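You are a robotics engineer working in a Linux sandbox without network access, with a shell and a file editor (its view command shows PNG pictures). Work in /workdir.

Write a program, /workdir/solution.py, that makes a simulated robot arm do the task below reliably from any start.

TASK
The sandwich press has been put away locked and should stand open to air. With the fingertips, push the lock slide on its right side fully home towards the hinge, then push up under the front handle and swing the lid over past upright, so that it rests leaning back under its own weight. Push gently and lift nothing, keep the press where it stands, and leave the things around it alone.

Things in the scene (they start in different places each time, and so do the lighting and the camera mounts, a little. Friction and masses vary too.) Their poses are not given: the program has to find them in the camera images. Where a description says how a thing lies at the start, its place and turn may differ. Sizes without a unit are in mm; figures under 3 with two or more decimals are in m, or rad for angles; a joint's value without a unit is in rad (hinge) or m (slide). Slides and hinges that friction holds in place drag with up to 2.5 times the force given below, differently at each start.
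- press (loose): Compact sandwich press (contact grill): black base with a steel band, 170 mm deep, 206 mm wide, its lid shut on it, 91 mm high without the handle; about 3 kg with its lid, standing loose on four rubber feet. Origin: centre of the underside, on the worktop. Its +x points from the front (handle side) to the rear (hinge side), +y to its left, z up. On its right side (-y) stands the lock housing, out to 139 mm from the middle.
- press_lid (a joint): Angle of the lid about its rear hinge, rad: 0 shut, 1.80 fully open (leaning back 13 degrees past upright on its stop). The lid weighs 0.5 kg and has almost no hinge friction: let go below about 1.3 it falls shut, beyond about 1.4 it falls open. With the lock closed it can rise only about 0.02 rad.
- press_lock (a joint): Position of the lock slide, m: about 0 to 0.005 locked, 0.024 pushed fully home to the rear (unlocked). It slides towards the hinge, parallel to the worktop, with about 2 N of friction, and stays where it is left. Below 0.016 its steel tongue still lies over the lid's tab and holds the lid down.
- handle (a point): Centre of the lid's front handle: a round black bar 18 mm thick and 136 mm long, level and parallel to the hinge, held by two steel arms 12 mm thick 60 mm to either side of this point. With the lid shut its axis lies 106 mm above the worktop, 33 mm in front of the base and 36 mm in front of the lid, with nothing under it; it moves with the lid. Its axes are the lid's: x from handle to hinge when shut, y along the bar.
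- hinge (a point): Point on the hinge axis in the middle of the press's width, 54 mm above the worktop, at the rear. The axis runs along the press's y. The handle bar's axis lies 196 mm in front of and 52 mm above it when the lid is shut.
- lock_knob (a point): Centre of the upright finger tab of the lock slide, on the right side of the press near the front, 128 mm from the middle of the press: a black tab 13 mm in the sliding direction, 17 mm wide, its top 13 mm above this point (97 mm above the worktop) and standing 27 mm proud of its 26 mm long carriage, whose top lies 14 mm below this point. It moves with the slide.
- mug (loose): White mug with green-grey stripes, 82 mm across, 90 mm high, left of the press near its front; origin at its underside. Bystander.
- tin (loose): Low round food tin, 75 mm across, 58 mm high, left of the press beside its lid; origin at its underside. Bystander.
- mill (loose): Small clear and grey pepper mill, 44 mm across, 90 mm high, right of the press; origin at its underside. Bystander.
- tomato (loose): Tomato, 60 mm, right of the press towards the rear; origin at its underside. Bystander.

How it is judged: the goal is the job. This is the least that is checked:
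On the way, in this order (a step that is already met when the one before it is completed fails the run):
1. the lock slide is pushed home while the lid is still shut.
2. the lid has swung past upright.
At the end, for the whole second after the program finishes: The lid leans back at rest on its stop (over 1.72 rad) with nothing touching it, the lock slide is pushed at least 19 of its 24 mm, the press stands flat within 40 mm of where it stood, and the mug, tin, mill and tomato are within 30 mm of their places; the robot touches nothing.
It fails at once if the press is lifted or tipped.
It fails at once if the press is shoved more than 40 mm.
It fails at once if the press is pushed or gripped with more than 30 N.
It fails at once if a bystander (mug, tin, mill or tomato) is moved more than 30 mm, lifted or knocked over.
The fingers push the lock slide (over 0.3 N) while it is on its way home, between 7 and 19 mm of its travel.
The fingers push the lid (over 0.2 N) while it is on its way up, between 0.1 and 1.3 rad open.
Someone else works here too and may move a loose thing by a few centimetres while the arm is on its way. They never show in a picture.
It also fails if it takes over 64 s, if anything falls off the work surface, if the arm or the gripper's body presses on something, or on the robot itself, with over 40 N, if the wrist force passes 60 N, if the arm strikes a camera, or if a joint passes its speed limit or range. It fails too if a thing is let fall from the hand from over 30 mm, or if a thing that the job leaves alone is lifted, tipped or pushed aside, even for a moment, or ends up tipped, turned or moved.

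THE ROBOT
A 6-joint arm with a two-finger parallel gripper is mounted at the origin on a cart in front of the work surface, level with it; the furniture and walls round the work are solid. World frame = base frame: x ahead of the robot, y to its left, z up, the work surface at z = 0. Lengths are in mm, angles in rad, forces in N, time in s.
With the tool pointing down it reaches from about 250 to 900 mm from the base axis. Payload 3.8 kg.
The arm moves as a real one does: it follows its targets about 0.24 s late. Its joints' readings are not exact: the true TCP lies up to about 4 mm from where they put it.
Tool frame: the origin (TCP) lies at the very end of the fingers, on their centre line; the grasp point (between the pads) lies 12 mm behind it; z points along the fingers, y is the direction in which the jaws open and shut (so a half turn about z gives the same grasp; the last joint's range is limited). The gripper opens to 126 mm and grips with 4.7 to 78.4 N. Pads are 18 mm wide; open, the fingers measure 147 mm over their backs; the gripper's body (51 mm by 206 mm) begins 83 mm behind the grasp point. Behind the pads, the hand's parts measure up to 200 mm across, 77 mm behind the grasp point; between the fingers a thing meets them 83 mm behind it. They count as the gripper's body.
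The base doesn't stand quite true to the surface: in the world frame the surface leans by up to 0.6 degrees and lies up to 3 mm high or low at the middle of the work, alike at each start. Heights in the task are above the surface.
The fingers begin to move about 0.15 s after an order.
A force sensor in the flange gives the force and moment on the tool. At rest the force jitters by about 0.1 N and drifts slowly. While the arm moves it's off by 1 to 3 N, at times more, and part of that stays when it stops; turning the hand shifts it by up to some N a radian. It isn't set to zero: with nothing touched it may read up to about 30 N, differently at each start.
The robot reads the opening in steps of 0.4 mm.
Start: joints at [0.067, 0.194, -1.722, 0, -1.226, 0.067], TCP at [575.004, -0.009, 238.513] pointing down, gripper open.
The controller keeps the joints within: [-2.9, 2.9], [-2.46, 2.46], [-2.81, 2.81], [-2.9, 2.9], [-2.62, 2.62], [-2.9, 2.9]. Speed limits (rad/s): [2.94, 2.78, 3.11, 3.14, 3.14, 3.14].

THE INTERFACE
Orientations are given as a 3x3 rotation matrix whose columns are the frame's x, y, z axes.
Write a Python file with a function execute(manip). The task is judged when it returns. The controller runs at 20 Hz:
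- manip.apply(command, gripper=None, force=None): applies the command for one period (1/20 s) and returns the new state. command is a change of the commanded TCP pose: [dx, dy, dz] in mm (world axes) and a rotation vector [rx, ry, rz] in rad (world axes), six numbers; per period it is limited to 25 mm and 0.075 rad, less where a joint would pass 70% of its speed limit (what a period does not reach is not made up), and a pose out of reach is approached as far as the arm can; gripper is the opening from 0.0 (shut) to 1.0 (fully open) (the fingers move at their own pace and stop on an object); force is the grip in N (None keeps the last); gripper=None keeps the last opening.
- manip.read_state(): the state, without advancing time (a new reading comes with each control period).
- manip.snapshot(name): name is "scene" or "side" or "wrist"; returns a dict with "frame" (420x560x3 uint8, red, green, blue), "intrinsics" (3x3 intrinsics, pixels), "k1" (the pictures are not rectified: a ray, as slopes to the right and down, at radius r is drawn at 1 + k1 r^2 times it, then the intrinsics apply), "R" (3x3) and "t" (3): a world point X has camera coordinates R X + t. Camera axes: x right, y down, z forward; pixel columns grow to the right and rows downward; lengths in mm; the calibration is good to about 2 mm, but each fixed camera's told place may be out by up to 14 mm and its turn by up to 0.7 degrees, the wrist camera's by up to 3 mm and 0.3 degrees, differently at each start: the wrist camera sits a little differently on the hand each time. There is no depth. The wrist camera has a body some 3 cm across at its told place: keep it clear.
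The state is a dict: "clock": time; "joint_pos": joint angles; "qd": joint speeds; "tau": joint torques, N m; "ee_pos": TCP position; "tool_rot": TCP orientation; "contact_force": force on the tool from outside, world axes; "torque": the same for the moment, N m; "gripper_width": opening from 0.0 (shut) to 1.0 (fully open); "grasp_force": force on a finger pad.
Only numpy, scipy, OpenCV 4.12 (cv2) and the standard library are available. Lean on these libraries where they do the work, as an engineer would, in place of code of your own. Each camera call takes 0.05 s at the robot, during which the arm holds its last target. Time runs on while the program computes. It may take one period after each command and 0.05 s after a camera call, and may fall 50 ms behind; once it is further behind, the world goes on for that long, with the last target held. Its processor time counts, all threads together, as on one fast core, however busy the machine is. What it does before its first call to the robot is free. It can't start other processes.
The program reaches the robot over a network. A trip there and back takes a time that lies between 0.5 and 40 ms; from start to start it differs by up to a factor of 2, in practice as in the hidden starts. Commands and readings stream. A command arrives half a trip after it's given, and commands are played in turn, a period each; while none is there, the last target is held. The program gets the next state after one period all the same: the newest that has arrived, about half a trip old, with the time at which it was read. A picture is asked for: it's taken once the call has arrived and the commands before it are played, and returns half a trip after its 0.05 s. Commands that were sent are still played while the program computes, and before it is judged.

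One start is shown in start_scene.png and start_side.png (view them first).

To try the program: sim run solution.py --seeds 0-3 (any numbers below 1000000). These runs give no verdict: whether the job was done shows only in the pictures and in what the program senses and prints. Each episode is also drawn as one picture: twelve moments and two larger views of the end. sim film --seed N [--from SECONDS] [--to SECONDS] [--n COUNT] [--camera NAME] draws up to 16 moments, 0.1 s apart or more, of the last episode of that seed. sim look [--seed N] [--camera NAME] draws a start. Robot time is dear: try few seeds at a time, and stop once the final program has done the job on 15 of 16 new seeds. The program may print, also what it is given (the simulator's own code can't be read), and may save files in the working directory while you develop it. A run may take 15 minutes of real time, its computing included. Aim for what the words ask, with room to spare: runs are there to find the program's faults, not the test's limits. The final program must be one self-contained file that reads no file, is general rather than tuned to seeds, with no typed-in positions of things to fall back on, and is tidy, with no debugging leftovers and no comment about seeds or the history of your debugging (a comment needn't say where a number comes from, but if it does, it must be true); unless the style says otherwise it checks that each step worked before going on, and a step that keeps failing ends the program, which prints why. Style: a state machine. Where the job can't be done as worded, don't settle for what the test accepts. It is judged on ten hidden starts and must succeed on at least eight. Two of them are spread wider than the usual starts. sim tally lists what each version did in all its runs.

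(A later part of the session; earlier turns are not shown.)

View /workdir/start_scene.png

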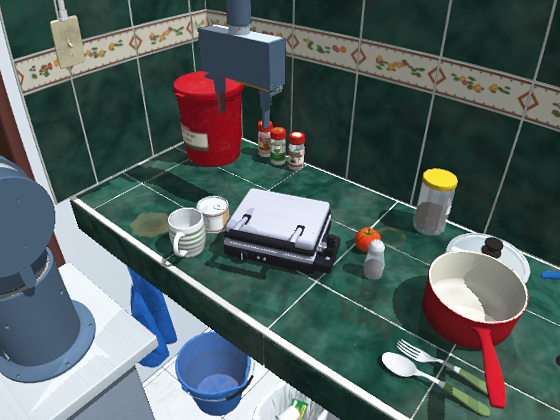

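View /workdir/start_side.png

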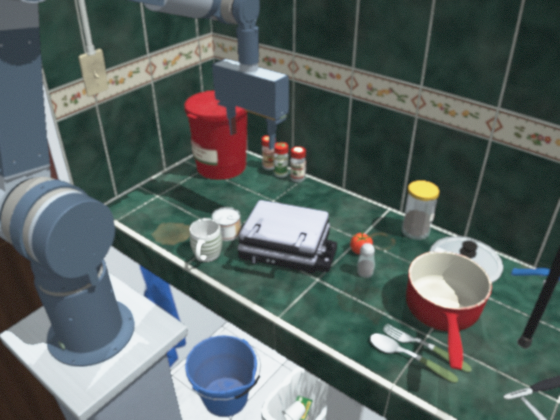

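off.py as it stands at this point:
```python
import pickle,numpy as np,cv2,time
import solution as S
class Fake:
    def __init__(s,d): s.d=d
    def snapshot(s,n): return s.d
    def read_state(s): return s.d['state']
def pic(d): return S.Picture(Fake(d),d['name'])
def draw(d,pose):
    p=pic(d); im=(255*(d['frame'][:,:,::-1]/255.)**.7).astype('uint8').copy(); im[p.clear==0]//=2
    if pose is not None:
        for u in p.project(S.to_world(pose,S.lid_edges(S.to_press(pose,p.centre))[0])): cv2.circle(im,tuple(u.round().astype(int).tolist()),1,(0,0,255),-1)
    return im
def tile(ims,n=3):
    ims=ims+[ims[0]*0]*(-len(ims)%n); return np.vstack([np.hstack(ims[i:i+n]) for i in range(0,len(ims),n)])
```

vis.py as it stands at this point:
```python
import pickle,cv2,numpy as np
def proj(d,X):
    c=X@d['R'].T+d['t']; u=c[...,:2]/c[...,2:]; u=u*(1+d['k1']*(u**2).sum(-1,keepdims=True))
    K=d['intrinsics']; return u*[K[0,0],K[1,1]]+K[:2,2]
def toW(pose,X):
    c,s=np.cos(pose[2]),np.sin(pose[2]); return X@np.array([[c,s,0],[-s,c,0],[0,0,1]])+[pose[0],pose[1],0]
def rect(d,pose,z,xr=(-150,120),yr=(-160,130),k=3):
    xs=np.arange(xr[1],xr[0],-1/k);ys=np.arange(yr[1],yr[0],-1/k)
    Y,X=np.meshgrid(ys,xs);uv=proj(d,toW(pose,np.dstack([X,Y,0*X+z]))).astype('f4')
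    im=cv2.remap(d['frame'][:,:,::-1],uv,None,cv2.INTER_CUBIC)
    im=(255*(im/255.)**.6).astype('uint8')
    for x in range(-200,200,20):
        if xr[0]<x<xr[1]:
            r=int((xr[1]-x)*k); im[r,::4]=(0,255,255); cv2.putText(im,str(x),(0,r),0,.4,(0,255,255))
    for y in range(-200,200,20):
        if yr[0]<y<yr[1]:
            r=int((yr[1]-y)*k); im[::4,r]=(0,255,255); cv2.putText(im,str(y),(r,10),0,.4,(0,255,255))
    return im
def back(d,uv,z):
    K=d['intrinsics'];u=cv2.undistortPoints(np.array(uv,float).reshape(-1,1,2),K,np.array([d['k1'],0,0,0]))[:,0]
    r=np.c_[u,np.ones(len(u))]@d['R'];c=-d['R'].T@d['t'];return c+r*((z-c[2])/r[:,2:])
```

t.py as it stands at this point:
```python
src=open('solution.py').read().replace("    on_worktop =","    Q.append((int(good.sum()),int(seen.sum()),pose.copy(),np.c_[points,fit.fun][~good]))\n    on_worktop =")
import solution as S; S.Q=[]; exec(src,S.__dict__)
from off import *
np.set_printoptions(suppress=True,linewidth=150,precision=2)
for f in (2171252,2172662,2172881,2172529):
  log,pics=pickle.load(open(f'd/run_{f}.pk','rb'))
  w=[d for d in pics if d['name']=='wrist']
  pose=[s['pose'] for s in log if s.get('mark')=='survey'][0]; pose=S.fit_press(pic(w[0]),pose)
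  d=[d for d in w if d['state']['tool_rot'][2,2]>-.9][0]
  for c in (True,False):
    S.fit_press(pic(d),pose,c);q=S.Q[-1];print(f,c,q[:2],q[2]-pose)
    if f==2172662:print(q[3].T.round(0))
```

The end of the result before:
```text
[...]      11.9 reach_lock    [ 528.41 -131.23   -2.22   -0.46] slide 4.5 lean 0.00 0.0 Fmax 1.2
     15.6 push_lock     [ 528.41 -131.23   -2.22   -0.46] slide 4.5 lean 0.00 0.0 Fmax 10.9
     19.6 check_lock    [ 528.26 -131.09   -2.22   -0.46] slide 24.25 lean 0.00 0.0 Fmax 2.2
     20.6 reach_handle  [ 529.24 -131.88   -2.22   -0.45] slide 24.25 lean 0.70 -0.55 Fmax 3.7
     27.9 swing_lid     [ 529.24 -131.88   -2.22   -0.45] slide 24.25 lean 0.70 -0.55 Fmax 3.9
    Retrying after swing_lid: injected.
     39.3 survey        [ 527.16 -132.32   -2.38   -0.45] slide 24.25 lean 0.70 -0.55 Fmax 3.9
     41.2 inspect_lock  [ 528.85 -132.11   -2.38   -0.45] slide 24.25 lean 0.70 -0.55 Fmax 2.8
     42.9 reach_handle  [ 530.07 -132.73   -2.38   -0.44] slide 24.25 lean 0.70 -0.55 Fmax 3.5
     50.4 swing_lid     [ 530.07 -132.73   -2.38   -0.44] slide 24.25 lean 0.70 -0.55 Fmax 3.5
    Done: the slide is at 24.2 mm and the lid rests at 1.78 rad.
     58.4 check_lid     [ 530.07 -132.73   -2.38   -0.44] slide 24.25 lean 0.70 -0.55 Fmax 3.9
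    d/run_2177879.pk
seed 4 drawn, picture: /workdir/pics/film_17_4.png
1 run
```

```bash
cd /workdir; cat > t.py <<'E'
from off import *
from vis import back
np.set_printoptions(suppress=True,linewidth=150,precision=2)
log,pics=pickle.load(open('d/survey0.pk','rb'))
print('wall foot',back(pics[0],[[330,170],[400,198]],0),'bucket top',back(pics[0],[[212,82]],200))
rng=np.random.default_rng(1);lo=np.full(6,9.);hi=-lo;vm=np.zeros(6);xm=0
for i in range(120):
    p=np.array([rng.uniform(455,670),rng.uniform(-310,0),0,rng.uniform(-1.15,.65)])
    q=S.inverse_kinematics(*S.upright_hand(p,(-80,-128,140)),log[0]['joint_pos'])
    try:t,sk=S.choose_lean(p,q)
    except S.Setback: print('none',p);continue
    for path,T in((S.leaning_in,2.5),(S.swinging,8.)):
        Q=[]
        for s in (1-np.cos(np.linspace(0,np.pi,26)))/2:
            P,R=path(p,t,sk,s);q=S.inverse_kinematics(P,R,q);Q.append(q);xm=max(xm,(P+R@[90,0,-180])[0])
        Q=np.array(Q);lo=np.minimum(lo,Q.min(0));hi=np.maximum(hi,Q.max(0));vm=np.maximum(vm,np.abs(np.diff(Q,axis=0)).max(0)/(T/25))
    if t<.55:print(p,t,sk)
print(lo,hi,vm,xm)
E
python3 t.py; cat solution.py
```

```text
wall foot [[ 825.63  -75.43    0.  ]
 [ 814.37 -301.98    0.  ]] bucket top [[777.42 326.42 200.  ]]
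[471.17 -11.51   0.    -0.18] 0.4363323129985824 0.55
[-1.17 -0.47 -2.69 -1.3  -1.45 -2.28] [ 0.78  0.77 -0.92  1.3  -0.34  2.49] [0.55 0.21 0.31 1.1  0.4  1.39] 866.4094122656153
"""Unlock the sandwich press and swing its lid open, with the tips of the shut fingers.

Lengths are in mm, angles in rad, forces in N. A press pose is (x, y, z, yaw) in the world.
"""
from collections import Counter
from functools import partial
from itertools import cycle

import cv2
import numpy as np
from scipy.ndimage import gaussian_filter1d, map_coordinates
from scipy.optimize import least_squares
from scipy.spatial.transform import Rotation

# The press, in its own frame.
LID_FRONT, LID_REAR, LID_SIDE = -82.5, 73.0, 97.5
LID_TOP_EDGE, LID_LOW_EDGE = 86.0, 76.0
LID_FACE_Z, LID_FACE_HALF = 78.0, 10.5
LID_OPEN = 1.72
HINGE = np.array([78.0, 0.0, 54.0])
HANDLE = np.array([-118.0, 0.0, 106.0])
BAR_RADIUS, ARM_Y, ARM_RADIUS = 9.0, 60.0, 6.0
KNOB_X, KNOB_Y, KNOB_HALF = -55.0, -128.0, 6.5  # with the slide at zero
SLIDE_TRAVEL, SLIDE_HOME = 24.0, 22.0
TONGUE_Y, TONGUE_Z, TONGUE_HALF = -114.5, 66.0, 8.0

# The robot.
PERIOD, LAG_PERIODS = 0.05, 6
FINGER_HALF = np.array([9.0, 14.0])  # of the shut fingers, just behind their tips
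TOOL_DOWN = np.diag([1.0, -1.0, -1.0])
JOINT_COMFORT = np.array([2.5, 2.0, 2.7, 1.3, 2.3, 2.5])  # well inside the joints' ranges
HAND_OUTLINE = [(0, 322), (110, 322), (125, 304), (226, 304), (255, 235), (313, 235), (342, 304),
                (440, 304), (455, 322), (560, 322), (560, 420), (0, 420)]  # pixels of the wrist picture

# The motions.
SURVEY_POINT = (-50.0, -10.0, 330.0)
LID_CHECK_POINT = (60.0, 0.0, 320.0)
HOVER_HEIGHT, OVER_BAR, OVER_KNOB, PUSH_HEIGHT = 140.0, 130.0, 110.0, 82.0
STANDOFF = 10.0
DEPTH_START, DEPTH_END = 30.0, 16.0  # how far the fingertips reach past the handle bar
ENTRY_ANGLE, RELEASE_ANGLE = -0.065, 1.62  # the swing starts a little below the shut handle
MAX_LOCK_PUSH = 9.5
MOVED = 8.0  # a larger change of the press's place calls for a new survey
MAX_SETBACKS = 3


class Setback(Exception):
    """A step did not work out; the message says why."""


def turn(axis, angle):
    return cv2.Rodrigues(np.eye(3)["xyz".index(axis)] * angle)[0]


def to_world(pose, points):
    return np.asarray(points, float) @ turn("z", pose[3]).T + pose[:3]


def to_press(pose, points):
    return (np.asarray(points, float) - pose[:3]) @ turn("z", pose[3])


def shift(pose, other):
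    """How far apart two press poses put the knob or the handle."""
    points = [(KNOB_X, KNOB_Y, 0.0), HANDLE]
    return np.linalg.norm((to_world(pose, points) - to_world(other, points))[:, :2], axis=1).max()


def with_lid(points, angle):
    """Where points of the shut lid are when it stands open by `angle`."""
    return (np.asarray(points, float) - HINGE) @ turn("y", angle).T + HINGE


# ---------------------------------------------------------------- vision

class Picture:
    """A calibrated picture, reduced to one channel in which steel is bright and the worktop dark."""

    def __init__(self, manip, name):
        shot = manip.snapshot(name)
        self.R, self.t = np.asarray(shot["R"]), np.asarray(shot["t"])
        self.K, self.k1 = np.asarray(shot["intrinsics"]), shot["k1"]
        self.centre = -self.R.T @ self.t
        frame = shot["frame"].astype(np.float32)
        self.grey = np.maximum(frame.min(axis=2) - 0.5 * np.maximum(frame[..., 1] - frame[..., 0], 0), 0)
        self.clear = np.zeros(self.grey.shape, np.uint8)
        self.clear[3:-3, 3:-3] = 1
        if name == "wrist":
            cv2.fillPoly(self.clear, [np.array(HAND_OUTLINE, np.int32)], 0)
        dark, bright = np.percentile(self.grey[self.clear > 0], [20, 98])
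        self.contrast = max(bright - dark, 40.0)

    def project(self, points):
        cam = points @ self.R.T + self.t
        ray = cam[..., :2] / np.maximum(cam[..., 2:], 1.0)
        radius2 = np.minimum((ray ** 2).sum(axis=-1, keepdims=True), 1.5)
        return ray * (1 + self.k1 * radius2) * np.diag(self.K)[:2] + self.K[:2, 2]

    def sample(self, points):
        """The brightness at world points, and whether each point is in plain view."""
        where = np.moveaxis(self.project(points), -1, 0)[::-1]
        return map_coordinates(self.grey, where, order=1), map_coordinates(self.clear, where, order=0) > 0


def lid_template(yaw, cell, reach=150.0):
    """Top view of the shut lid: positive on the steel, negative on a rim around it."""
    axis = np.arange(-reach, reach + cell / 2, cell)
    gx, gy = np.meshgrid(axis, axis, indexing="ij")
    x, y = gx * np.cos(yaw) + gy * np.sin(yaw), gy * np.cos(yaw) - gx * np.sin(yaw)
    outside = np.maximum.reduce([LID_FRONT - x, x - LID_REAR, np.abs(y) - LID_SIDE])
    lid, rim = outside < 0, (outside > 2) & (outside < 25)
    return (lid / lid.sum() - 0.7 * rim / rim.sum()).astype(np.float32)


def search_press(picture, cell=5.0):
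    """Poses within the arm's reach at which a lid-shaped patch of steel lies, best first."""
    xs, ys = np.arange(150.0, 920.0, cell), np.arange(-650.0, 500.0, cell)
    grid = np.stack(np.meshgrid(xs, ys, [LID_TOP_EDGE], indexing="ij"), axis=-1)[:, :, 0]
    grey, seen = picture.sample(grid)
    span = (int(250 / cell),) * 2
    filled = cv2.medianBlur(np.where(seen, grey, 255).astype(np.uint8), 5)
    background = cv2.morphologyEx(filled, cv2.MORPH_OPEN, np.ones(span, np.uint8))
    steel = np.clip(((grey - background) / picture.contrast - 0.2) / 0.2, 0, 1)
    steel = np.where(seen, steel, 0.3).astype(np.float32)
    matches = []
    for yaw in np.arange(-1.5, 1.21, 0.1):
        template = lid_template(yaw, cell)
        _, score, _, (col, row) = cv2.minMaxLoc(cv2.matchTemplate(steel, template, cv2.TM_CCORR))
        half = len(template) // 2
        matches.append((score, np.array([xs[row + half], ys[col + half], 0.0, yaw])))
    poses = []
    for score, pose in sorted(matches, key=lambda match: -match[0]):
        if score > 0.35 and all(shift(pose, other) > 80 for other in poses):
            poses.append(pose)
    return poses[:3]


def lid_edges(eye):
    """Points on the steel's outline seen from `eye`, and their normals pointing off the steel."""
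    edges = []

    def add(start, end, normal, count):
        edges.extend((*point, *normal, 0.0) for point in np.linspace(start, end, count))

    def add_side(start, end, normal, count):
        faces_eye = np.dot(eye[:2] - start, normal) > 0
        z = LID_LOW_EDGE if faces_eye else LID_TOP_EDGE
        add((*start, z), (*end, z), normal, count)

    add_side((LID_FRONT, -42), (LID_FRONT, 42), (-1, 0), 16)
    add_side((LID_REAR, -85), (LID_REAR, 85), (1, 0), 22)
    for side in (-1, 1):
        add_side((LID_FRONT, side * 76), (LID_FRONT, side * 88), (-1, 0), 4)
        add_side((-22 if side < 0 else -70, side * LID_SIDE), (62, side * LID_SIDE), (0, side), 18)
        add((-37.5, side * 56, 95), (-37.5, side * 64, 95), (-1, 0), 4)
        for flank in (-1, 1):
            y = side * ARM_Y + flank * ARM_RADIUS
            add((-106, y, 104), (-92, y, 102), (0, flank), 3)
            y = side * ARM_Y + flank * 8
            add((-47, y, 94), (-41, y, 94), (0, -flank), 2)
    edges = np.array(edges)
    return edges[:, :3], edges[:, 3:]


def fit_press(picture, guess, keep_height=False):
    """Fit the shut lid's outline near `guess`. Returns the pose, or None if it is not there.

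    `keep_height` is for close-ups that show too little of the lid to tell its height.
    """
    pose = np.array(guess, float)
    free = [0, 1, 3] if keep_height else [0, 1, 2, 3]
    for reach in (7.0, 5.0, 3.5) if keep_height else (14.0, 7.0, 3.5):
        points, normals = lid_edges(to_press(pose, picture.centre))
        steps = np.arange(-reach, reach + 0.1, 0.5)
        probes = to_world(pose, points[:, None] + steps[:, None] * normals[:, None])
        profile, seen = picture.sample(probes)
        # The running minimum hides bright things beyond the edge, such as grout and the base's band.
        profile = np.sqrt(np.minimum.accumulate(profile, axis=1))
        drop = -gaussian_filter1d(profile, 1.5, axis=1, order=1, mode="nearest")
        seen = seen.all(axis=1)
        found = seen & (drop.max(axis=1) > 0.015 * np.sqrt(picture.contrast))
        if found.sum() < 15:
            return None
        rays = probes[found, drop[found].argmax(axis=1)] - picture.centre
        points, normals = points[found], normals[found]

        def misfit(values):
            trial = pose.copy()
            trial[free] = values
            eye, local = to_press(trial, picture.centre), rays @ turn("z", trial[3])
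            hits = eye + local * ((points[:, 2] - eye[2]) / local[:, 2])[:, None]
            return ((hits - points) * normals).sum(axis=1)

        fit = least_squares(misfit, pose[free], loss="cauchy", f_scale=reach / 4, x_scale="jac")
        pose[free] = fit.x
    good = np.abs(fit.fun) < 2.0
    both_ways = (np.abs(normals[good, :2]).sum(axis=0) >= 5).all()
    on_worktop = abs(pose[2]) < 12.0
    return pose if both_ways and on_worktop and good.sum() > 0.75 * seen.sum() else None


def find_band(picture, pose, places, points_at, half_width):
    """Which of `places` shows a bright band with dark on both sides; None if none does.

    points_at(place, across) gives press points along a line `across` mm off the band's middle.
    """
    offsets = half_width + np.array([0.5, 1.5, 2.5, -0.5, -1.5, -2.5])
    points = [[points_at(place, across) for across in np.append(offsets, -offsets)] for place in places]
    level = np.log(picture.sample(to_world(pose, points))[0] + 10).reshape(len(places), 2, 2, -1).mean(axis=-1)
    score = (level[:, :, 1] - level[:, :, 0]).min(axis=1)
    return places[score.argmax()] if score.max() > 0.15 else None


def read_slide(picture, pose):
    """The lock slide's position, from its steel tongue against the black housing."""
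    def tongue(slide, across):
        return [(KNOB_X + slide + across, TONGUE_Y + dy, TONGUE_Z) for dy in range(-2, 3)]

    slide = find_band(picture, pose, np.arange(-4.0, SLIDE_TRAVEL + 4.1, 0.25), tongue, TONGUE_HALF)
    if slide is None:
        raise Setback("the lock's tongue cannot be made out")
    return slide


def read_open_lid(picture, pose):
    """The angle of the raised lid, from its steel front face seen from above."""
    def face(angle, across):
        return with_lid([(LID_FRONT, y, LID_FACE_Z + across) for y in range(-45, 46, 10)], angle)

    angle = find_band(picture, pose, np.arange(1.5, 1.95, 0.004), face, LID_FACE_HALF)
    if angle is None:
        raise Setback("the lid is not standing open")
    return angle


# ---------------------------------------------------------------- the arm

def forward_kinematics(q):
    rot = turn("z", q[0])
    pos = rot @ [0.0, 15.4, 309.6]
    for axis, angle, link in (("y", q[1], (0, 0, 459.8)), ("y", -q[2], (0, 0, 515.7)),
                              ("z", q[3], (0, -54.0, 0)), ("y", -q[4], (0, 0, 347.9))):
        rot = rot @ turn(axis, angle)
        pos = pos + rot @ link
    return pos, rot @ turn("z", q[5] + np.pi)


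def inverse_kinematics(pos, rot, start):
    def error(q):
        p, r = forward_kinematics(q)
        return np.append((p - pos) / 300, r - rot)
    return least_squares(error, start, method="lm", xtol=1e-4, ftol=1e-4).x


class Arm:
    """Smooth, force-guarded moves of the shut hand, and the way back out of them."""

    def __init__(self, manip):
        self.manip = manip
        self.state = manip.read_state()
        self.pos, self.rot = np.array(self.state["ee_pos"]), np.array(self.state["tool_rot"])
        self.rest_force = np.array(self.state["contact_force"])
        self.trail = []  # targets since the hand was last clear of everything

    @property
    def force(self):
        return self.state["contact_force"] - self.rest_force

    def command(self, pos, rot):
        """One period towards the target, within the controller's step limits."""
        travel, spin = pos - self.pos, Rotation.from_matrix(rot @ self.rot.T).as_rotvec()
        share = 1 / max(1.0, np.linalg.norm(travel) / 20.0, np.linalg.norm(spin) / 0.06)
        self.state = self.manip.apply(share * np.append(travel, spin), gripper=0.0, force=15.0)
        self.pos, self.rot = self.pos + share * travel, Rotation.from_rotvec(share * spin).as_matrix() @ self.rot

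    def step(self, pos, rot):
        self.trail.append((self.pos, self.rot))
        self.command(pos, rot)

    def settle(self):
        """Wait until the arm stands still, zero the force and catch up with any motion it left out."""
        forces = []
        for count in range(30):
            self.command(self.pos, self.rot)
            forces.append(self.state["contact_force"])
            if count >= 8 and np.abs(self.state["qd"]).max() < 0.012:
                break
        self.rest_force = np.mean(forces[-4:], axis=0)
        pos, rot = np.array(self.state["ee_pos"]), np.array(self.state["tool_rot"])
        if np.linalg.norm(pos - self.pos) > 4.0 or Rotation.from_matrix(rot @ self.rot.T).magnitude() > 0.02:
            self.pos, self.rot = pos, rot

    def follow(self, path, seconds, limit):
        """Trace path(0..1) -> (pos, rot), unless the force passes `limit`."""
        count = int(np.ceil(seconds / PERIOD))
        for share in (1 - np.cos(np.linspace(0, np.pi, count + 1)[1:])) / 2:
            self.step(*path(share))
            if np.linalg.norm(self.force) > limit:
                raise Setback(f"the hand met {np.linalg.norm(self.force):.0f} N")

    def move(self, pos, rot, speed=180.0, limit=12.0):
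        """Straight move at a mean `speed` in mm/s."""
        pos0, rot0 = self.pos, self.rot
        spin = Rotation.from_matrix(rot @ rot0.T).as_rotvec()
        seconds = max(np.linalg.norm(pos - pos0) / speed, np.linalg.norm(spin) / 0.6, 0.4)
        self.follow(lambda s: (pos0 + s * (pos - pos0), Rotation.from_rotvec(s * spin).as_matrix() @ rot0),
                    seconds, limit)

    def hover(self, pos, rot):
        """Move to a place clear of everything and come to rest there."""
        self.move(pos, rot)
        self.settle()
        self.trail.clear()

    def back_out(self):
        """Retrace the way to the last clear place, leaving out the targets the arm has not reached."""
        for pos, rot in self.trail[:-LAG_PERIODS][::-1] + self.trail[:1]:
            self.command(pos, rot)
        self.trail.clear()
        self.settle()


def upright_hand(pose, point):
    return to_world(pose, point), turn("z", pose[3]) @ TOOL_DOWN


def hand_at_bar(pose, angle, tilt, skew, gap, depth):
    """Hand pose with the fingers' flank `gap` from the bar and their tips `depth` past it.

    The lid stands at `angle`; the fingers lean by `tilt` towards the press, turned by `skew`.
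    """
    rot = turn("z", skew) @ turn("y", -tilt) @ TOOL_DOWN
    along = rot[:, 2] * [1, 0, 1]
    along /= np.linalg.norm(along)
    normal = np.array([-along[2], 0.0, along[0]])
    flank = np.abs(normal @ rot[:, :2]) @ FINGER_HALF
    tip = with_lid(HANDLE, angle) - (BAR_RADIUS + flank + gap) * normal + depth * rot[:, 2]
    return to_world(pose, tip), turn("z", pose[3]) @ rot


def leaning_in(pose, tilt, skew, share):
    """Hand pose on the way (0..1) from upright in front of the bar to leaning in under it."""
    return hand_at_bar(pose, share * ENTRY_ANGLE, share * tilt, skew, (1 - share) * STANDOFF, DEPTH_START)


def swinging(pose, tilt, skew, share):
    """Hand pose on the way (0..1) along the bar's arc, coming upright as the lid does."""
    angle = ENTRY_ANGLE + share * (RELEASE_ANGLE - ENTRY_ANGLE)
    # Drawing the fingers back as the bar rises keeps friction from wedging them against it.
    depth = DEPTH_END + (DEPTH_START - DEPTH_END) * max(1 - share / 0.65, 0.0) ** 2
    return hand_at_bar(pose, angle, tilt * (1 - share ** 2), skew, 0.0, depth)


def choose_lean(pose, joints):
    """The largest tilt under the handle that keeps clear of the joint limits and a straight wrist."""
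    for tilt in np.radians([40, 35, 30, 25]):
        for skew in (0.0, 0.3, -0.3, 0.55, -0.55):
            q = joints
            for share in (0.6, 1.0):
                q = inverse_kinematics(*leaning_in(pose, tilt, skew, share), q)
            if (np.abs(q) < JOINT_COMFORT).all() and q[4] < -0.35:
                return tilt, skew
    raise Setback("the arm cannot lean the hand under the handle")


# ---------------------------------------------------------------- the job

class Job:
    """State machine. Each state is a method that returns the next state or raises a Setback."""

    def __init__(self, manip):
        self.manip = manip
        self.arm = Arm(manip)
        self.cameras = cycle(["scene", "side"])
        self.pose = None
        self.slide = 0.0
        self.tilt = self.skew = 0.0

    def run(self):
        setbacks = Counter()
        state = self.locate
        while state is not None:
            try:
                state = state()
            except Setback as setback:
                name = state.__name__
                setbacks[name] += 1
                self.arm.back_out()
                if setbacks[name] >= MAX_SETBACKS:
                    print(f"Giving up: {name} failed {MAX_SETBACKS} times, last because {setback}.")
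                    return
                print(f"Retrying after {name}: {setback}.")
                state = self.locate if state in (self.locate, self.survey) else self.survey

    def look(self, keep_height=True):
        """A wrist picture and the press's pose in it, which must be close to the known one."""
        picture = Picture(self.manip, "wrist")
        pose = fit_press(picture, self.pose, keep_height)
        if pose is None or shift(pose, self.pose) > MOVED:
            raise Setback("the press is not where it was")
        return picture, pose

    def measure_slide(self):
        self.arm.hover(*self.at_lock(-STANDOFF, HOVER_HEIGHT))
        picture, self.pose = self.look()
        self.slide = read_slide(picture, self.pose)

    def at_lock(self, slide, height):
        """Hand pose at which the fingers would touch the knob with the slide at `slide`."""
        return upright_hand(self.pose, (KNOB_X - KNOB_HALF - FINGER_HALF[0] + slide, KNOB_Y, height))

    def locate(self):
        """Find the press roughly with a fixed camera."""
        poses = search_press(Picture(self.manip, next(self.cameras)))
        if not poses:
            raise Setback("no press is in sight")
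        self.pose = poses[0]
        return self.survey

    def survey(self):
        """Measure the press's pose from high above."""
        facing = np.append(self.pose[:3], np.arctan2(self.pose[1], self.pose[0]))
        self.arm.hover(*upright_hand(facing, SURVEY_POINT))
        picture = Picture(self.manip, "wrist")
        for guess in search_press(picture):
            pose = fit_press(picture, guess)
            if pose is not None:
                self.pose = pose
                return self.inspect_lock
        raise Setback("the wrist camera does not show a shut press")

    def inspect_lock(self):
        """See from above whether the slide still needs pushing."""
        self.measure_slide()
        return self.reach_handle if self.slide >= SLIDE_HOME else self.reach_lock

    def reach_lock(self):
        """Lower the fingertips in front of the knob."""
        for height, speed in ((OVER_KNOB, 40.0), (PUSH_HEIGHT, 15.0)):
            self.arm.move(*self.at_lock(-STANDOFF, height), speed=speed, limit=6.0)
            self.arm.settle()
            _, self.pose = self.look()
        return self.push_lock

    def push_lock(self):
        """Push the knob until the force rises above its sliding friction: that is the end stop."""
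        arm, rearward = self.arm, turn("z", self.pose[3])[:, 0]
        slide, drag = -STANDOFF, []
        while slide < SLIDE_TRAVEL + 10.0:
            near_end = slide > SLIDE_TRAVEL - 4.0
            slide += PERIOD * (5.0 if near_end else 12.0)
            arm.step(*self.at_lock(slide, PUSH_HEIGHT))
            push = -arm.force @ rearward
            if push > MAX_LOCK_PUSH or (near_end and len(drag) >= 8 and push > np.median(drag) + 2.0):
                break
            if np.linalg.norm(arm.force) > 15.0:
                raise Setback("the fingers are caught at the lock")
            if push > 1.2:
                drag.append(push)
        arm.step(*self.at_lock(slide - 5.0, PUSH_HEIGHT))
        arm.move(*self.at_lock(slide - 14.0, PUSH_HEIGHT), speed=40.0, limit=20.0)
        return self.check_lock

    def check_lock(self):
        """See that the slide is home."""
        self.measure_slide()
        if self.slide < SLIDE_HOME:
            raise Setback(f"the slide stands at {self.slide:.0f} of {SLIDE_TRAVEL:.0f} mm")
        return self.reach_handle

    def reach_handle(self):
        """Lower the fingers in front of the bar, then lean them in under it."""
        arm = self.arm
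        self.tilt, self.skew = choose_lean(self.pose, arm.state["joint_pos"])
        arm.hover(*hand_at_bar(self.pose, 0.0, 0.0, self.skew, STANDOFF, HANDLE[2] - OVER_BAR))
        _, self.pose = self.look()
        path = partial(leaning_in, self.pose, self.tilt, self.skew)
        arm.move(*path(0.0), speed=20.0, limit=6.0)
        arm.follow(path, 2.5, limit=9.0)
        arm.settle()
        self.look(keep_height=False)
        return self.swing_lid

    def swing_lid(self):
        """Carry the bar along its arc past upright, from where the lid leans back by itself."""
        self.arm.follow(partial(swinging, self.pose, self.tilt, self.skew), 8.0, limit=10.0)
        return self.check_lid

    def check_lid(self):
        """Draw the hand clear and see that the lid rests on its stop."""
        self.arm.hover(*upright_hand(self.pose, LID_CHECK_POINT))
        angle = read_open_lid(Picture(self.manip, "wrist"), self.pose)
        if angle < LID_OPEN:
            raise Setback(f"the lid stands at only {angle:.2f} rad")
        print(f"Done: the slide is at {self.slide:.1f} mm and the lid rests at {angle:.2f} rad.")
        return None


def execute(manip):
    Job(manip).run()
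```

```bash
cd /workdir; python3 -c "
from off import *
from vis import back
log,pics=pickle.load(open('d/survey0.pk','rb'))
w=[p for p in pics if p['name']=='wrist']
print(back(w[4],[[230,14],[330,15],[400,18]],0).round(),back(w[5],[[140,159],[300,128],[380,113]],0).round())
"
```

```text
[[ 830.  -63.    0.]
 [ 828. -204.   -0.]
 [ 824. -302.    0.]] [[ 827.  -20.    0.]
 [ 830. -274.    0.]
 [ 832. -419.    0.]]
```

```bash
cd /workdir; python3 - <<'E'
s=open('solution.py').read()
s=s.replace('''along the bar's arc, coming upright as the lid does."""''','''along the bar's arc, straightening as the lid rises."""''')
s=s.replace("    return hand_at_bar(pose, angle, tilt * (1 - share ** 2), skew, 0.0, depth)","    lean = 1 - share ** 2\n    return hand_at_bar(pose, angle, END_TILT + lean * (tilt - END_TILT), lean * skew, 0.0, depth)")
s=s.replace("-0.065, 1.62 ","-0.065, 1.6 ").replace("MAX_LOCK_PUSH = 9.5","END_TILT = 0.28  # keeps the hand and its camera from reaching further back than the open lid\nMAX_LOCK_PUSH = 9.5")
s=s.replace('''    add_side((LID_FRONT, -42)''','''    # The shell, without the stretches by the arms and the lock; then the arms and their black mounts.
    add_side((LID_FRONT, -42)''')
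s=s.replace("    def measure_slide(self):\n",'    def measure_slide(self):\n        """Hover over the lock, refresh the press\'s pose and read the slide."""\n')
open('solution.py','w').write(s)
E
cat > t.py <<'E'
from off import *
np.set_printoptions(suppress=True,linewidth=150,precision=2)
log,pics=pickle.load(open('d/survey0.pk','rb'))
rng=np.random.default_rng(1);lo=np.full(6,9.);hi=-lo;vm=np.zeros(6);ex=[]
hand=np.array([[88,s*15,-180] for s in(-1,1)]+[[26,s*103,-95] for s in(-1,1)]+[[9,0,0]],float)
for i in range(150):
    p=np.array([rng.uniform(455,660),rng.uniform(-310,0),0,rng.uniform(-1.15,.65)])
    q=S.inverse_kinematics(*S.upright_hand(p,(-80,-128,140)),log[0]['joint_pos'])
    t,sk=S.choose_lean(p,q);xm=0
    for path,T in((S.leaning_in,2.5),(S.swinging,8.)):
        Q=[]
        for s in (1-np.cos(np.linspace(0,np.pi,26)))/2:
            P,R=path(p,t,sk,s);q=S.inverse_kinematics(P,R,q);Q.append(q);xm=max(xm,(P+hand@R.T)[:,0].max())
        Q=np.array(Q);lo=np.minimum(lo,Q.min(0));hi=np.maximum(hi,Q.max(0));vm=np.maximum(vm,np.abs(np.diff(Q,axis=0)).max(0)/(T/25))
    lid=S.to_world(p,S.with_lid([[-118,68,115],[-118,-68,115],[-82,97,91],[-82,-97,91]],1.8))[:,0].max()
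    ex.append(xm-lid)
print(lo,hi,vm,np.percentile(ex,[0,50,100]))
E
python3 t.py; cat solution.py hook.py > dev.py; sim run dev.py --seeds 31,19
```

```text
[-1.17 -0.5  -2.69 -1.3  -1.15 -2.28] [ 0.79  0.55 -1.31  1.3  -0.35  2.5 ] [0.55 0.19 0.26 1.12 0.41 1.39] [-42.57 -30.24  -6.44]
seed 31: ran (29.77 s)
  peaks (forces smoothed over 0.04 s; joint_speed as a share of its limit): {'wrist_N': 10.37, 'joint_speed': 0.36}
  printed:
      0.0 locate        [ 625.  -175.     0.     0.2] slide 0.0 lean 0.00 0.0 Fmax 0.0
      0.0 survey        [ 613.95 -183.24    0.4     0.19] slide 0.0 lean 0.00 0.0 Fmax 2.4
      1.6 inspect_lock  [ 617.32 -181.02    0.4     0.19] slide 4.25 lean 0.00 0.0 Fmax 1.9
      3.6 reach_lock    [ 617.66 -180.78    0.4     0.18] slide 4.25 lean 0.00 0.0 Fmax 1.4
      7.3 push_lock     [ 617.66 -180.78    0.4     0.18] slide 4.25 lean 0.00 0.0 Fmax 10.6
     11.0 check_lock    [ 617.26 -181.06    0.4     0.19] slide 24.25 lean 0.00 0.0 Fmax 2.0
     11.9 reach_handle  [ 616.23 -181.72    0.4     0.19] slide 24.25 lean 0.70 0.0 Fmax 2.7
     19.1 swing_lid     [ 616.23 -181.72    0.4     0.19] slide 24.25 lean 0.70 0.0 Fmax 6.3
    Done: the slide is at 24.2 mm and the lid rests at 1.78 rad.
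     27.2 check_lid     [ 616.23 -181.72    0.4     0.19] slide 24.25 lean 0.70 0.0 Fmax 3.9
    d/run_2180399.pk
seed 19: ran (29.92 s, 0.06 s of it while the program computed)
  peaks (forces smoothed over 0.04 s; joint_speed as a share of its limit): {'wrist_N': 11.07, 'joint_speed': 0.41}
  printed:
      0.0 locate        [595.  -70.    0.   -0.3] slide 0.0 lean 0.00 0.0 Fmax 0.0
      0.0 survey        [611.5  -62.63   1.    -0.35] slide 0.0 lean 0.00 0.0 Fmax 3.1
      1.2 inspect_lock  [613.25 -62.48   1.    -0.36] slide 0.5 lean 0.00 0.0 Fmax 3.2
      2.9 reach_lock    [613.54 -62.33   1.    -0.36] slide 0.5 lean 0.00 0.0 Fmax 1.6
      6.6 push_lock     [613.54 -62.33   1.    -0.36] slide 0.5 lean 0.00 0.0 Fmax 11.2
     10.9 check_lock    [613.3  -62.51   1.    -0.36] slide 24.25 lean 0.00 0.0 Fmax 2.2
     11.8 reach_handle  [614.13 -63.41   1.    -0.35] slide 24.25 lean 0.70 -0.55 Fmax 1.7
     19.2 swing_lid     [614.13 -63.41   1.    -0.35] slide 24.25 lean 0.70 -0.55 Fmax 3.6
    Done: the slide is at 24.2 mm and the lid rests at 1.77 rad.
     27.3 check_lid     [614.13 -63.41   1.    -0.35] slide 24.25 lean 0.70 -0.55 Fmax 1.9
    d/run_2180417.pk
seed 19 drawn, picture: /workdir/pics/film_19_19.png
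seed 31 drawn, picture: /workdir/pics/film_19_31.png
2 run
```

```bash
cd /workdir; sim run solution.py --seeds 1000-1007
```

```text
seed 1000: ran (30.32 s)
  peaks (forces smoothed over 0.04 s; joint_speed as a share of its limit): {'wrist_N': 9.45, 'joint_speed': 0.42}
  printed:
    Done: the slide is at 24.2 mm and the lid rests at 1.78 rad.
seed 1001: ran (30.22 s)
  peaks (forces smoothed over 0.04 s; joint_speed as a share of its limit): {'wrist_N': 10.91, 'joint_speed': 0.32}
  printed:
    Done: the slide is at 24.2 mm and the lid rests at 1.78 rad.
seed 1002: ran (30.22 s)
  peaks (forces smoothed over 0.04 s; joint_speed as a share of its limit): {'wrist_N': 8.32, 'joint_speed': 0.36}
  printed:
    Done: the slide is at 24.8 mm and the lid rests at 1.78 rad.
seed 1003: ran (30.37 s)
  peaks (forces smoothed over 0.04 s; joint_speed as a share of its limit): {'wrist_N': 7.11, 'joint_speed': 0.34}
  printed:
    Done: the slide is at 24.5 mm and the lid rests at 1.78 rad.
seed 1004: ran (30.52 s, 0.05 s of it while the program computed)
  peaks (forces smoothed over 0.04 s; joint_speed as a share of its limit): {'wrist_N': 8.53, 'joint_speed': 0.32}
  printed:
    Done: the slide is at 23.8 mm and the lid rests at 1.78 rad.
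seed 1005: ran (29.32 s)
  peaks (forces smoothed over 0.04 s; joint_speed as a share of its limit): {'wrist_N': 8.42, 'joint_speed': 0.34}
  printed:
    Done: the slide is at 24.0 mm and the lid rests at 1.79 rad.
seed 1006: ran (29.57 s)
  peaks (forces smoothed over 0.04 s; joint_speed as a share of its limit): {'wrist_N': 8.18, 'joint_speed': 0.43}
  printed:
    Done: the slide is at 24.5 mm and the lid rests at 1.78 rad.
seed 1007: ran (29.52 s)
  peaks (forces smoothed over 0.04 s; joint_speed as a share of its limit): {'wrist_N': 10.41, 'joint_speed': 0.32}
  printed:
    Done: the slide is at 24.2 mm and the lid rests at 1.78 rad.
seed 1000 drawn, picture: /workdir/pics/film_27_1000.png
seed 1001 drawn, picture: /workdir/pics/film_27_1001.png
seed 1002 drawn, picture: /workdir/pics/film_27_1002.png
seed 1003 drawn, picture: /workdir/pics/film_27_1003.png
seed 1004 drawn, picture: /workdir/pics/film_27_1004.png
seed 1005 drawn, picture: /workdir/pics/film_27_1005.png
seed 1006 drawn, picture: /workdir/pics/film_27_1006.png
seed 1007 drawn, picture: /workdir/pics/film_27_1007.png
8 run
```

```bash
cd /workdir; sim run solution.py --seeds 2000-2007
```

View /workdir/pics/film_27_1001.png

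```text
seed 2000: ran (29.57 s)
  peaks (forces smoothed over 0.04 s; joint_speed as a share of its limit): {'wrist_N': 7.82, 'joint_speed': 0.39}
  printed:
    Done: the slide is at 24.5 mm and the lid rests at 1.79 rad.
seed 2001: ran (30.07 s)
  peaks (forces smoothed over 0.04 s; joint_speed as a share of its limit): {'wrist_N': 10.51, 'joint_speed': 0.34}
  printed:
    Done: the slide is at 24.5 mm and the lid rests at 1.77 rad.
seed 2002: ran (29.51 s)
  peaks (forces smoothed over 0.04 s; joint_speed as a share of its limit): {'wrist_N': 7.49, 'joint_speed': 0.43}
  printed:
    Done: the slide is at 24.0 mm and the lid rests at 1.77 rad.
seed 2003: ran (30.07 s)
  peaks (forces smoothed over 0.04 s; joint_speed as a share of its limit): {'wrist_N': 13.35, 'joint_speed': 0.42}
  printed:
    Done: the slide is at 23.8 mm and the lid rests at 1.78 rad.
seed 2004: ran (29.97 s)
  peaks (forces smoothed over 0.04 s; joint_speed as a share of its limit): {'wrist_N': 6.56, 'joint_speed': 0.36}
  printed:
    Done: the slide is at 24.0 mm and the lid rests at 1.79 rad.
seed 2005: ran (29.37 s)
  peaks (forces smoothed over 0.04 s; joint_speed as a share of its limit): {'wrist_N': 9.04, 'joint_speed': 0.35}
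  printed:
    Done: the slide is at 24.2 mm and the lid rests at 1.78 rad.
seed 2006: ran (30.53 s, 0.07 s of it while the program computed)
  peaks (forces smoothed over 0.04 s; joint_speed as a share of its limit): {'wrist_N': 8.56, 'joint_speed': 0.33}
  printed:
    Done: the slide is at 24.5 mm and the lid rests at 1.79 rad.
seed 2007: ran (29.82 s)
  peaks (forces smoothed over 0.04 s; joint_speed as a share of its limit): {'wrist_N': 10.13, 'joint_speed': 0.36}
  printed:
    Done: the slide is at 24.2 mm and the lid rests at 1.78 rad.
seed 2000 drawn, picture: /workdir/pics/film_35_2000.png
seed 2001 drawn, picture: /workdir/pics/film_35_2001.png
seed 2002 drawn, picture: /workdir/pics/film_35_2002.png
seed 2003 drawn, picture: /workdir/pics/film_35_2003.png
seed 2004 drawn, picture: /workdir/pics/film_35_2004.png
seed 2005 drawn, picture: /workdir/pics/film_35_2005.png
seed 2006 drawn, picture: /workdir/pics/film_35_2006.png
seed 2007 drawn, picture: /workdir/pics/film_35_2007.png
8 run
```

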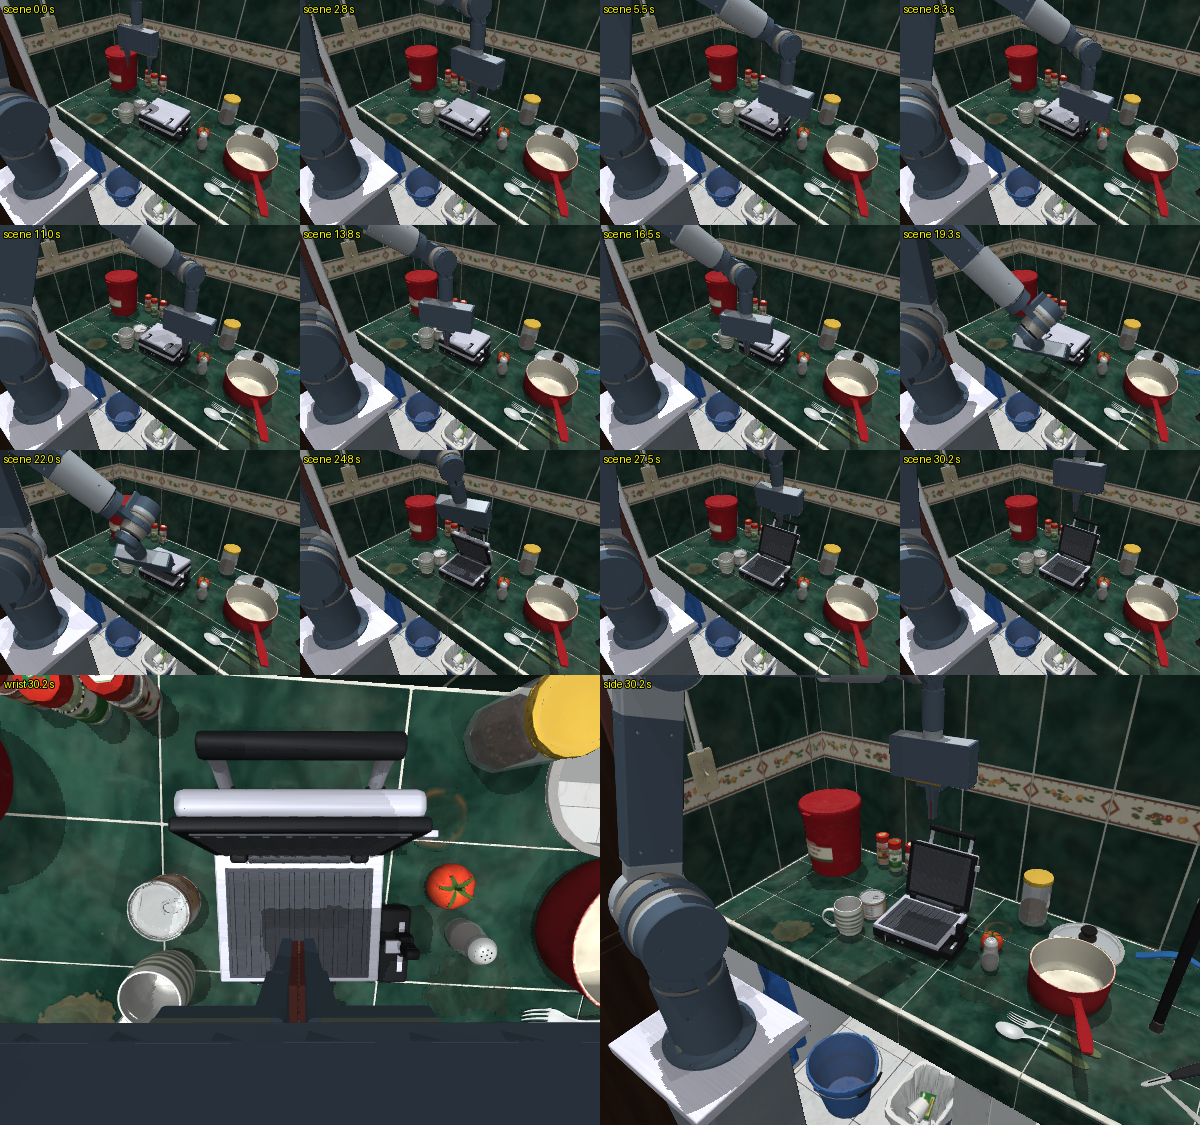

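```bash
cd /workdir; python3 -c "
import cv2,glob,numpy as np
T=[]
for f in sorted(glob.glob('pics/film_27_*')+glob.glob('pics/film_35_*')):
    im=cv2.imread(f);a=im[50:180,90:240];b=im[500:630,990:1140]
    T.append(cv2.resize((255*(np.hstack([a,b])/255.)**.7).astype('uint8'),None,fx=1.6,fy=1.6,interpolation=cv2.INTER_CUBIC))
cv2.imwrite('m.png',np.vstack([np.hstack(T[i:i+4]) for i in range(0,16,4)]))"; sim tally; grep -n "print\|open(" solution.py
```

View /workdir/m.png

```text
version 1, survey.py: 1 runs, on seeds 0; peak wrist force 2 N, highest fall 0 mm, largest shift of a thing to be left alone 0 mm
version 2, dev.py: 1 runs, on seeds 0; peak wrist force 17 N, highest fall 0 mm, largest shift of a thing to be left alone 0 mm
version 3, dev.py: 1 runs, on seeds 0; peak wrist force 10 N, highest fall 0 mm, largest shift of a thing to be left alone 0 mm
version 4, dev.py: 6 runs, on seeds 1-2,9,14,21,35; peak wrist force 12 N, highest fall 0 mm, largest shift of a thing to be left alone 0 mm
version 5, dev.py: 6 runs, on seeds 1,9,14,16,21,33; peak wrist force 15 N, highest fall 0 mm, largest shift of a thing to be left alone 0 mm
version 6, devA.py: 1 runs, on seeds 3; peak wrist force 8 N, highest fall 0 mm, largest shift of a thing to be left alone 0 mm
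version 7, devB.py: 1 runs, on seeds 4; peak wrist force 49 N, highest fall 0 mm, largest shift of a thing to be left alone 1 mm
version 8, dev.py: 2 runs, on seeds 19,31; peak wrist force 11 N, highest fall 0 mm, largest shift of a thing to be left alone 0 mm
version 9, solution.py as it stands: 16 runs, on seeds 1000-1007,2000-2007; peak wrist force 13 N, highest fall 0 mm, largest shift of a thing to be left alone 1 mm
393:                    print(f"Giving up: {name} failed {MAX_SETBACKS} times, last because {setback}.")
395:                print(f"Retrying after {name}: {setback}.")
499:        print(f"Done: the slide is at {self.slide:.1f} mm and the lid rests at {angle:.2f} rad.")
```

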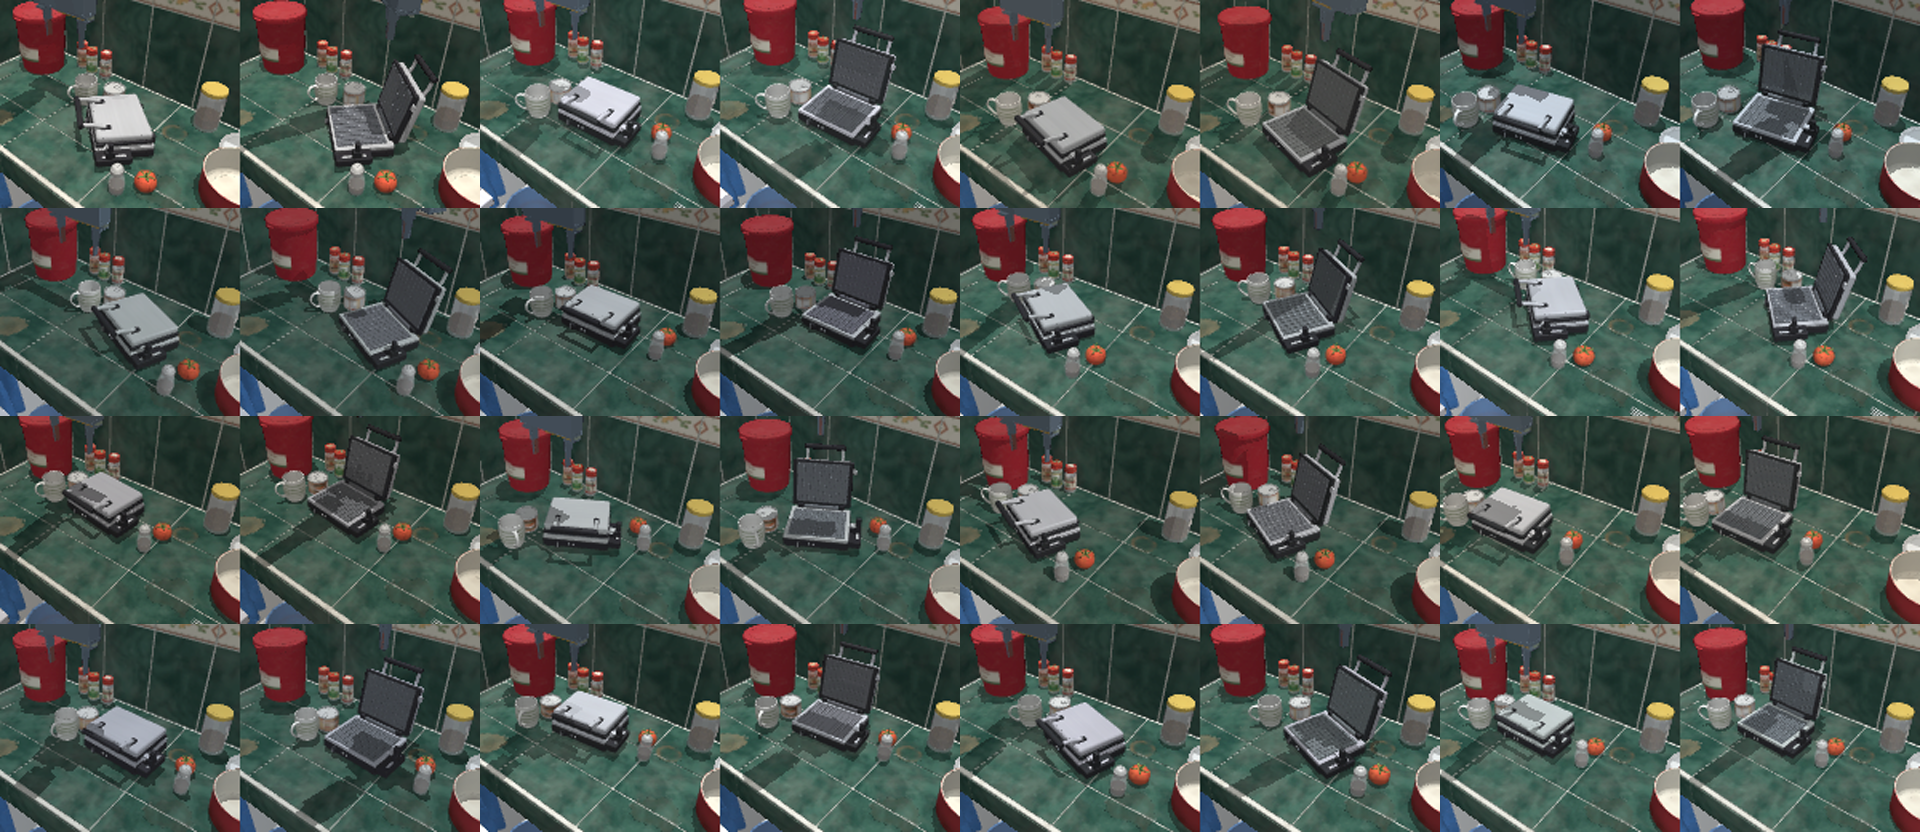

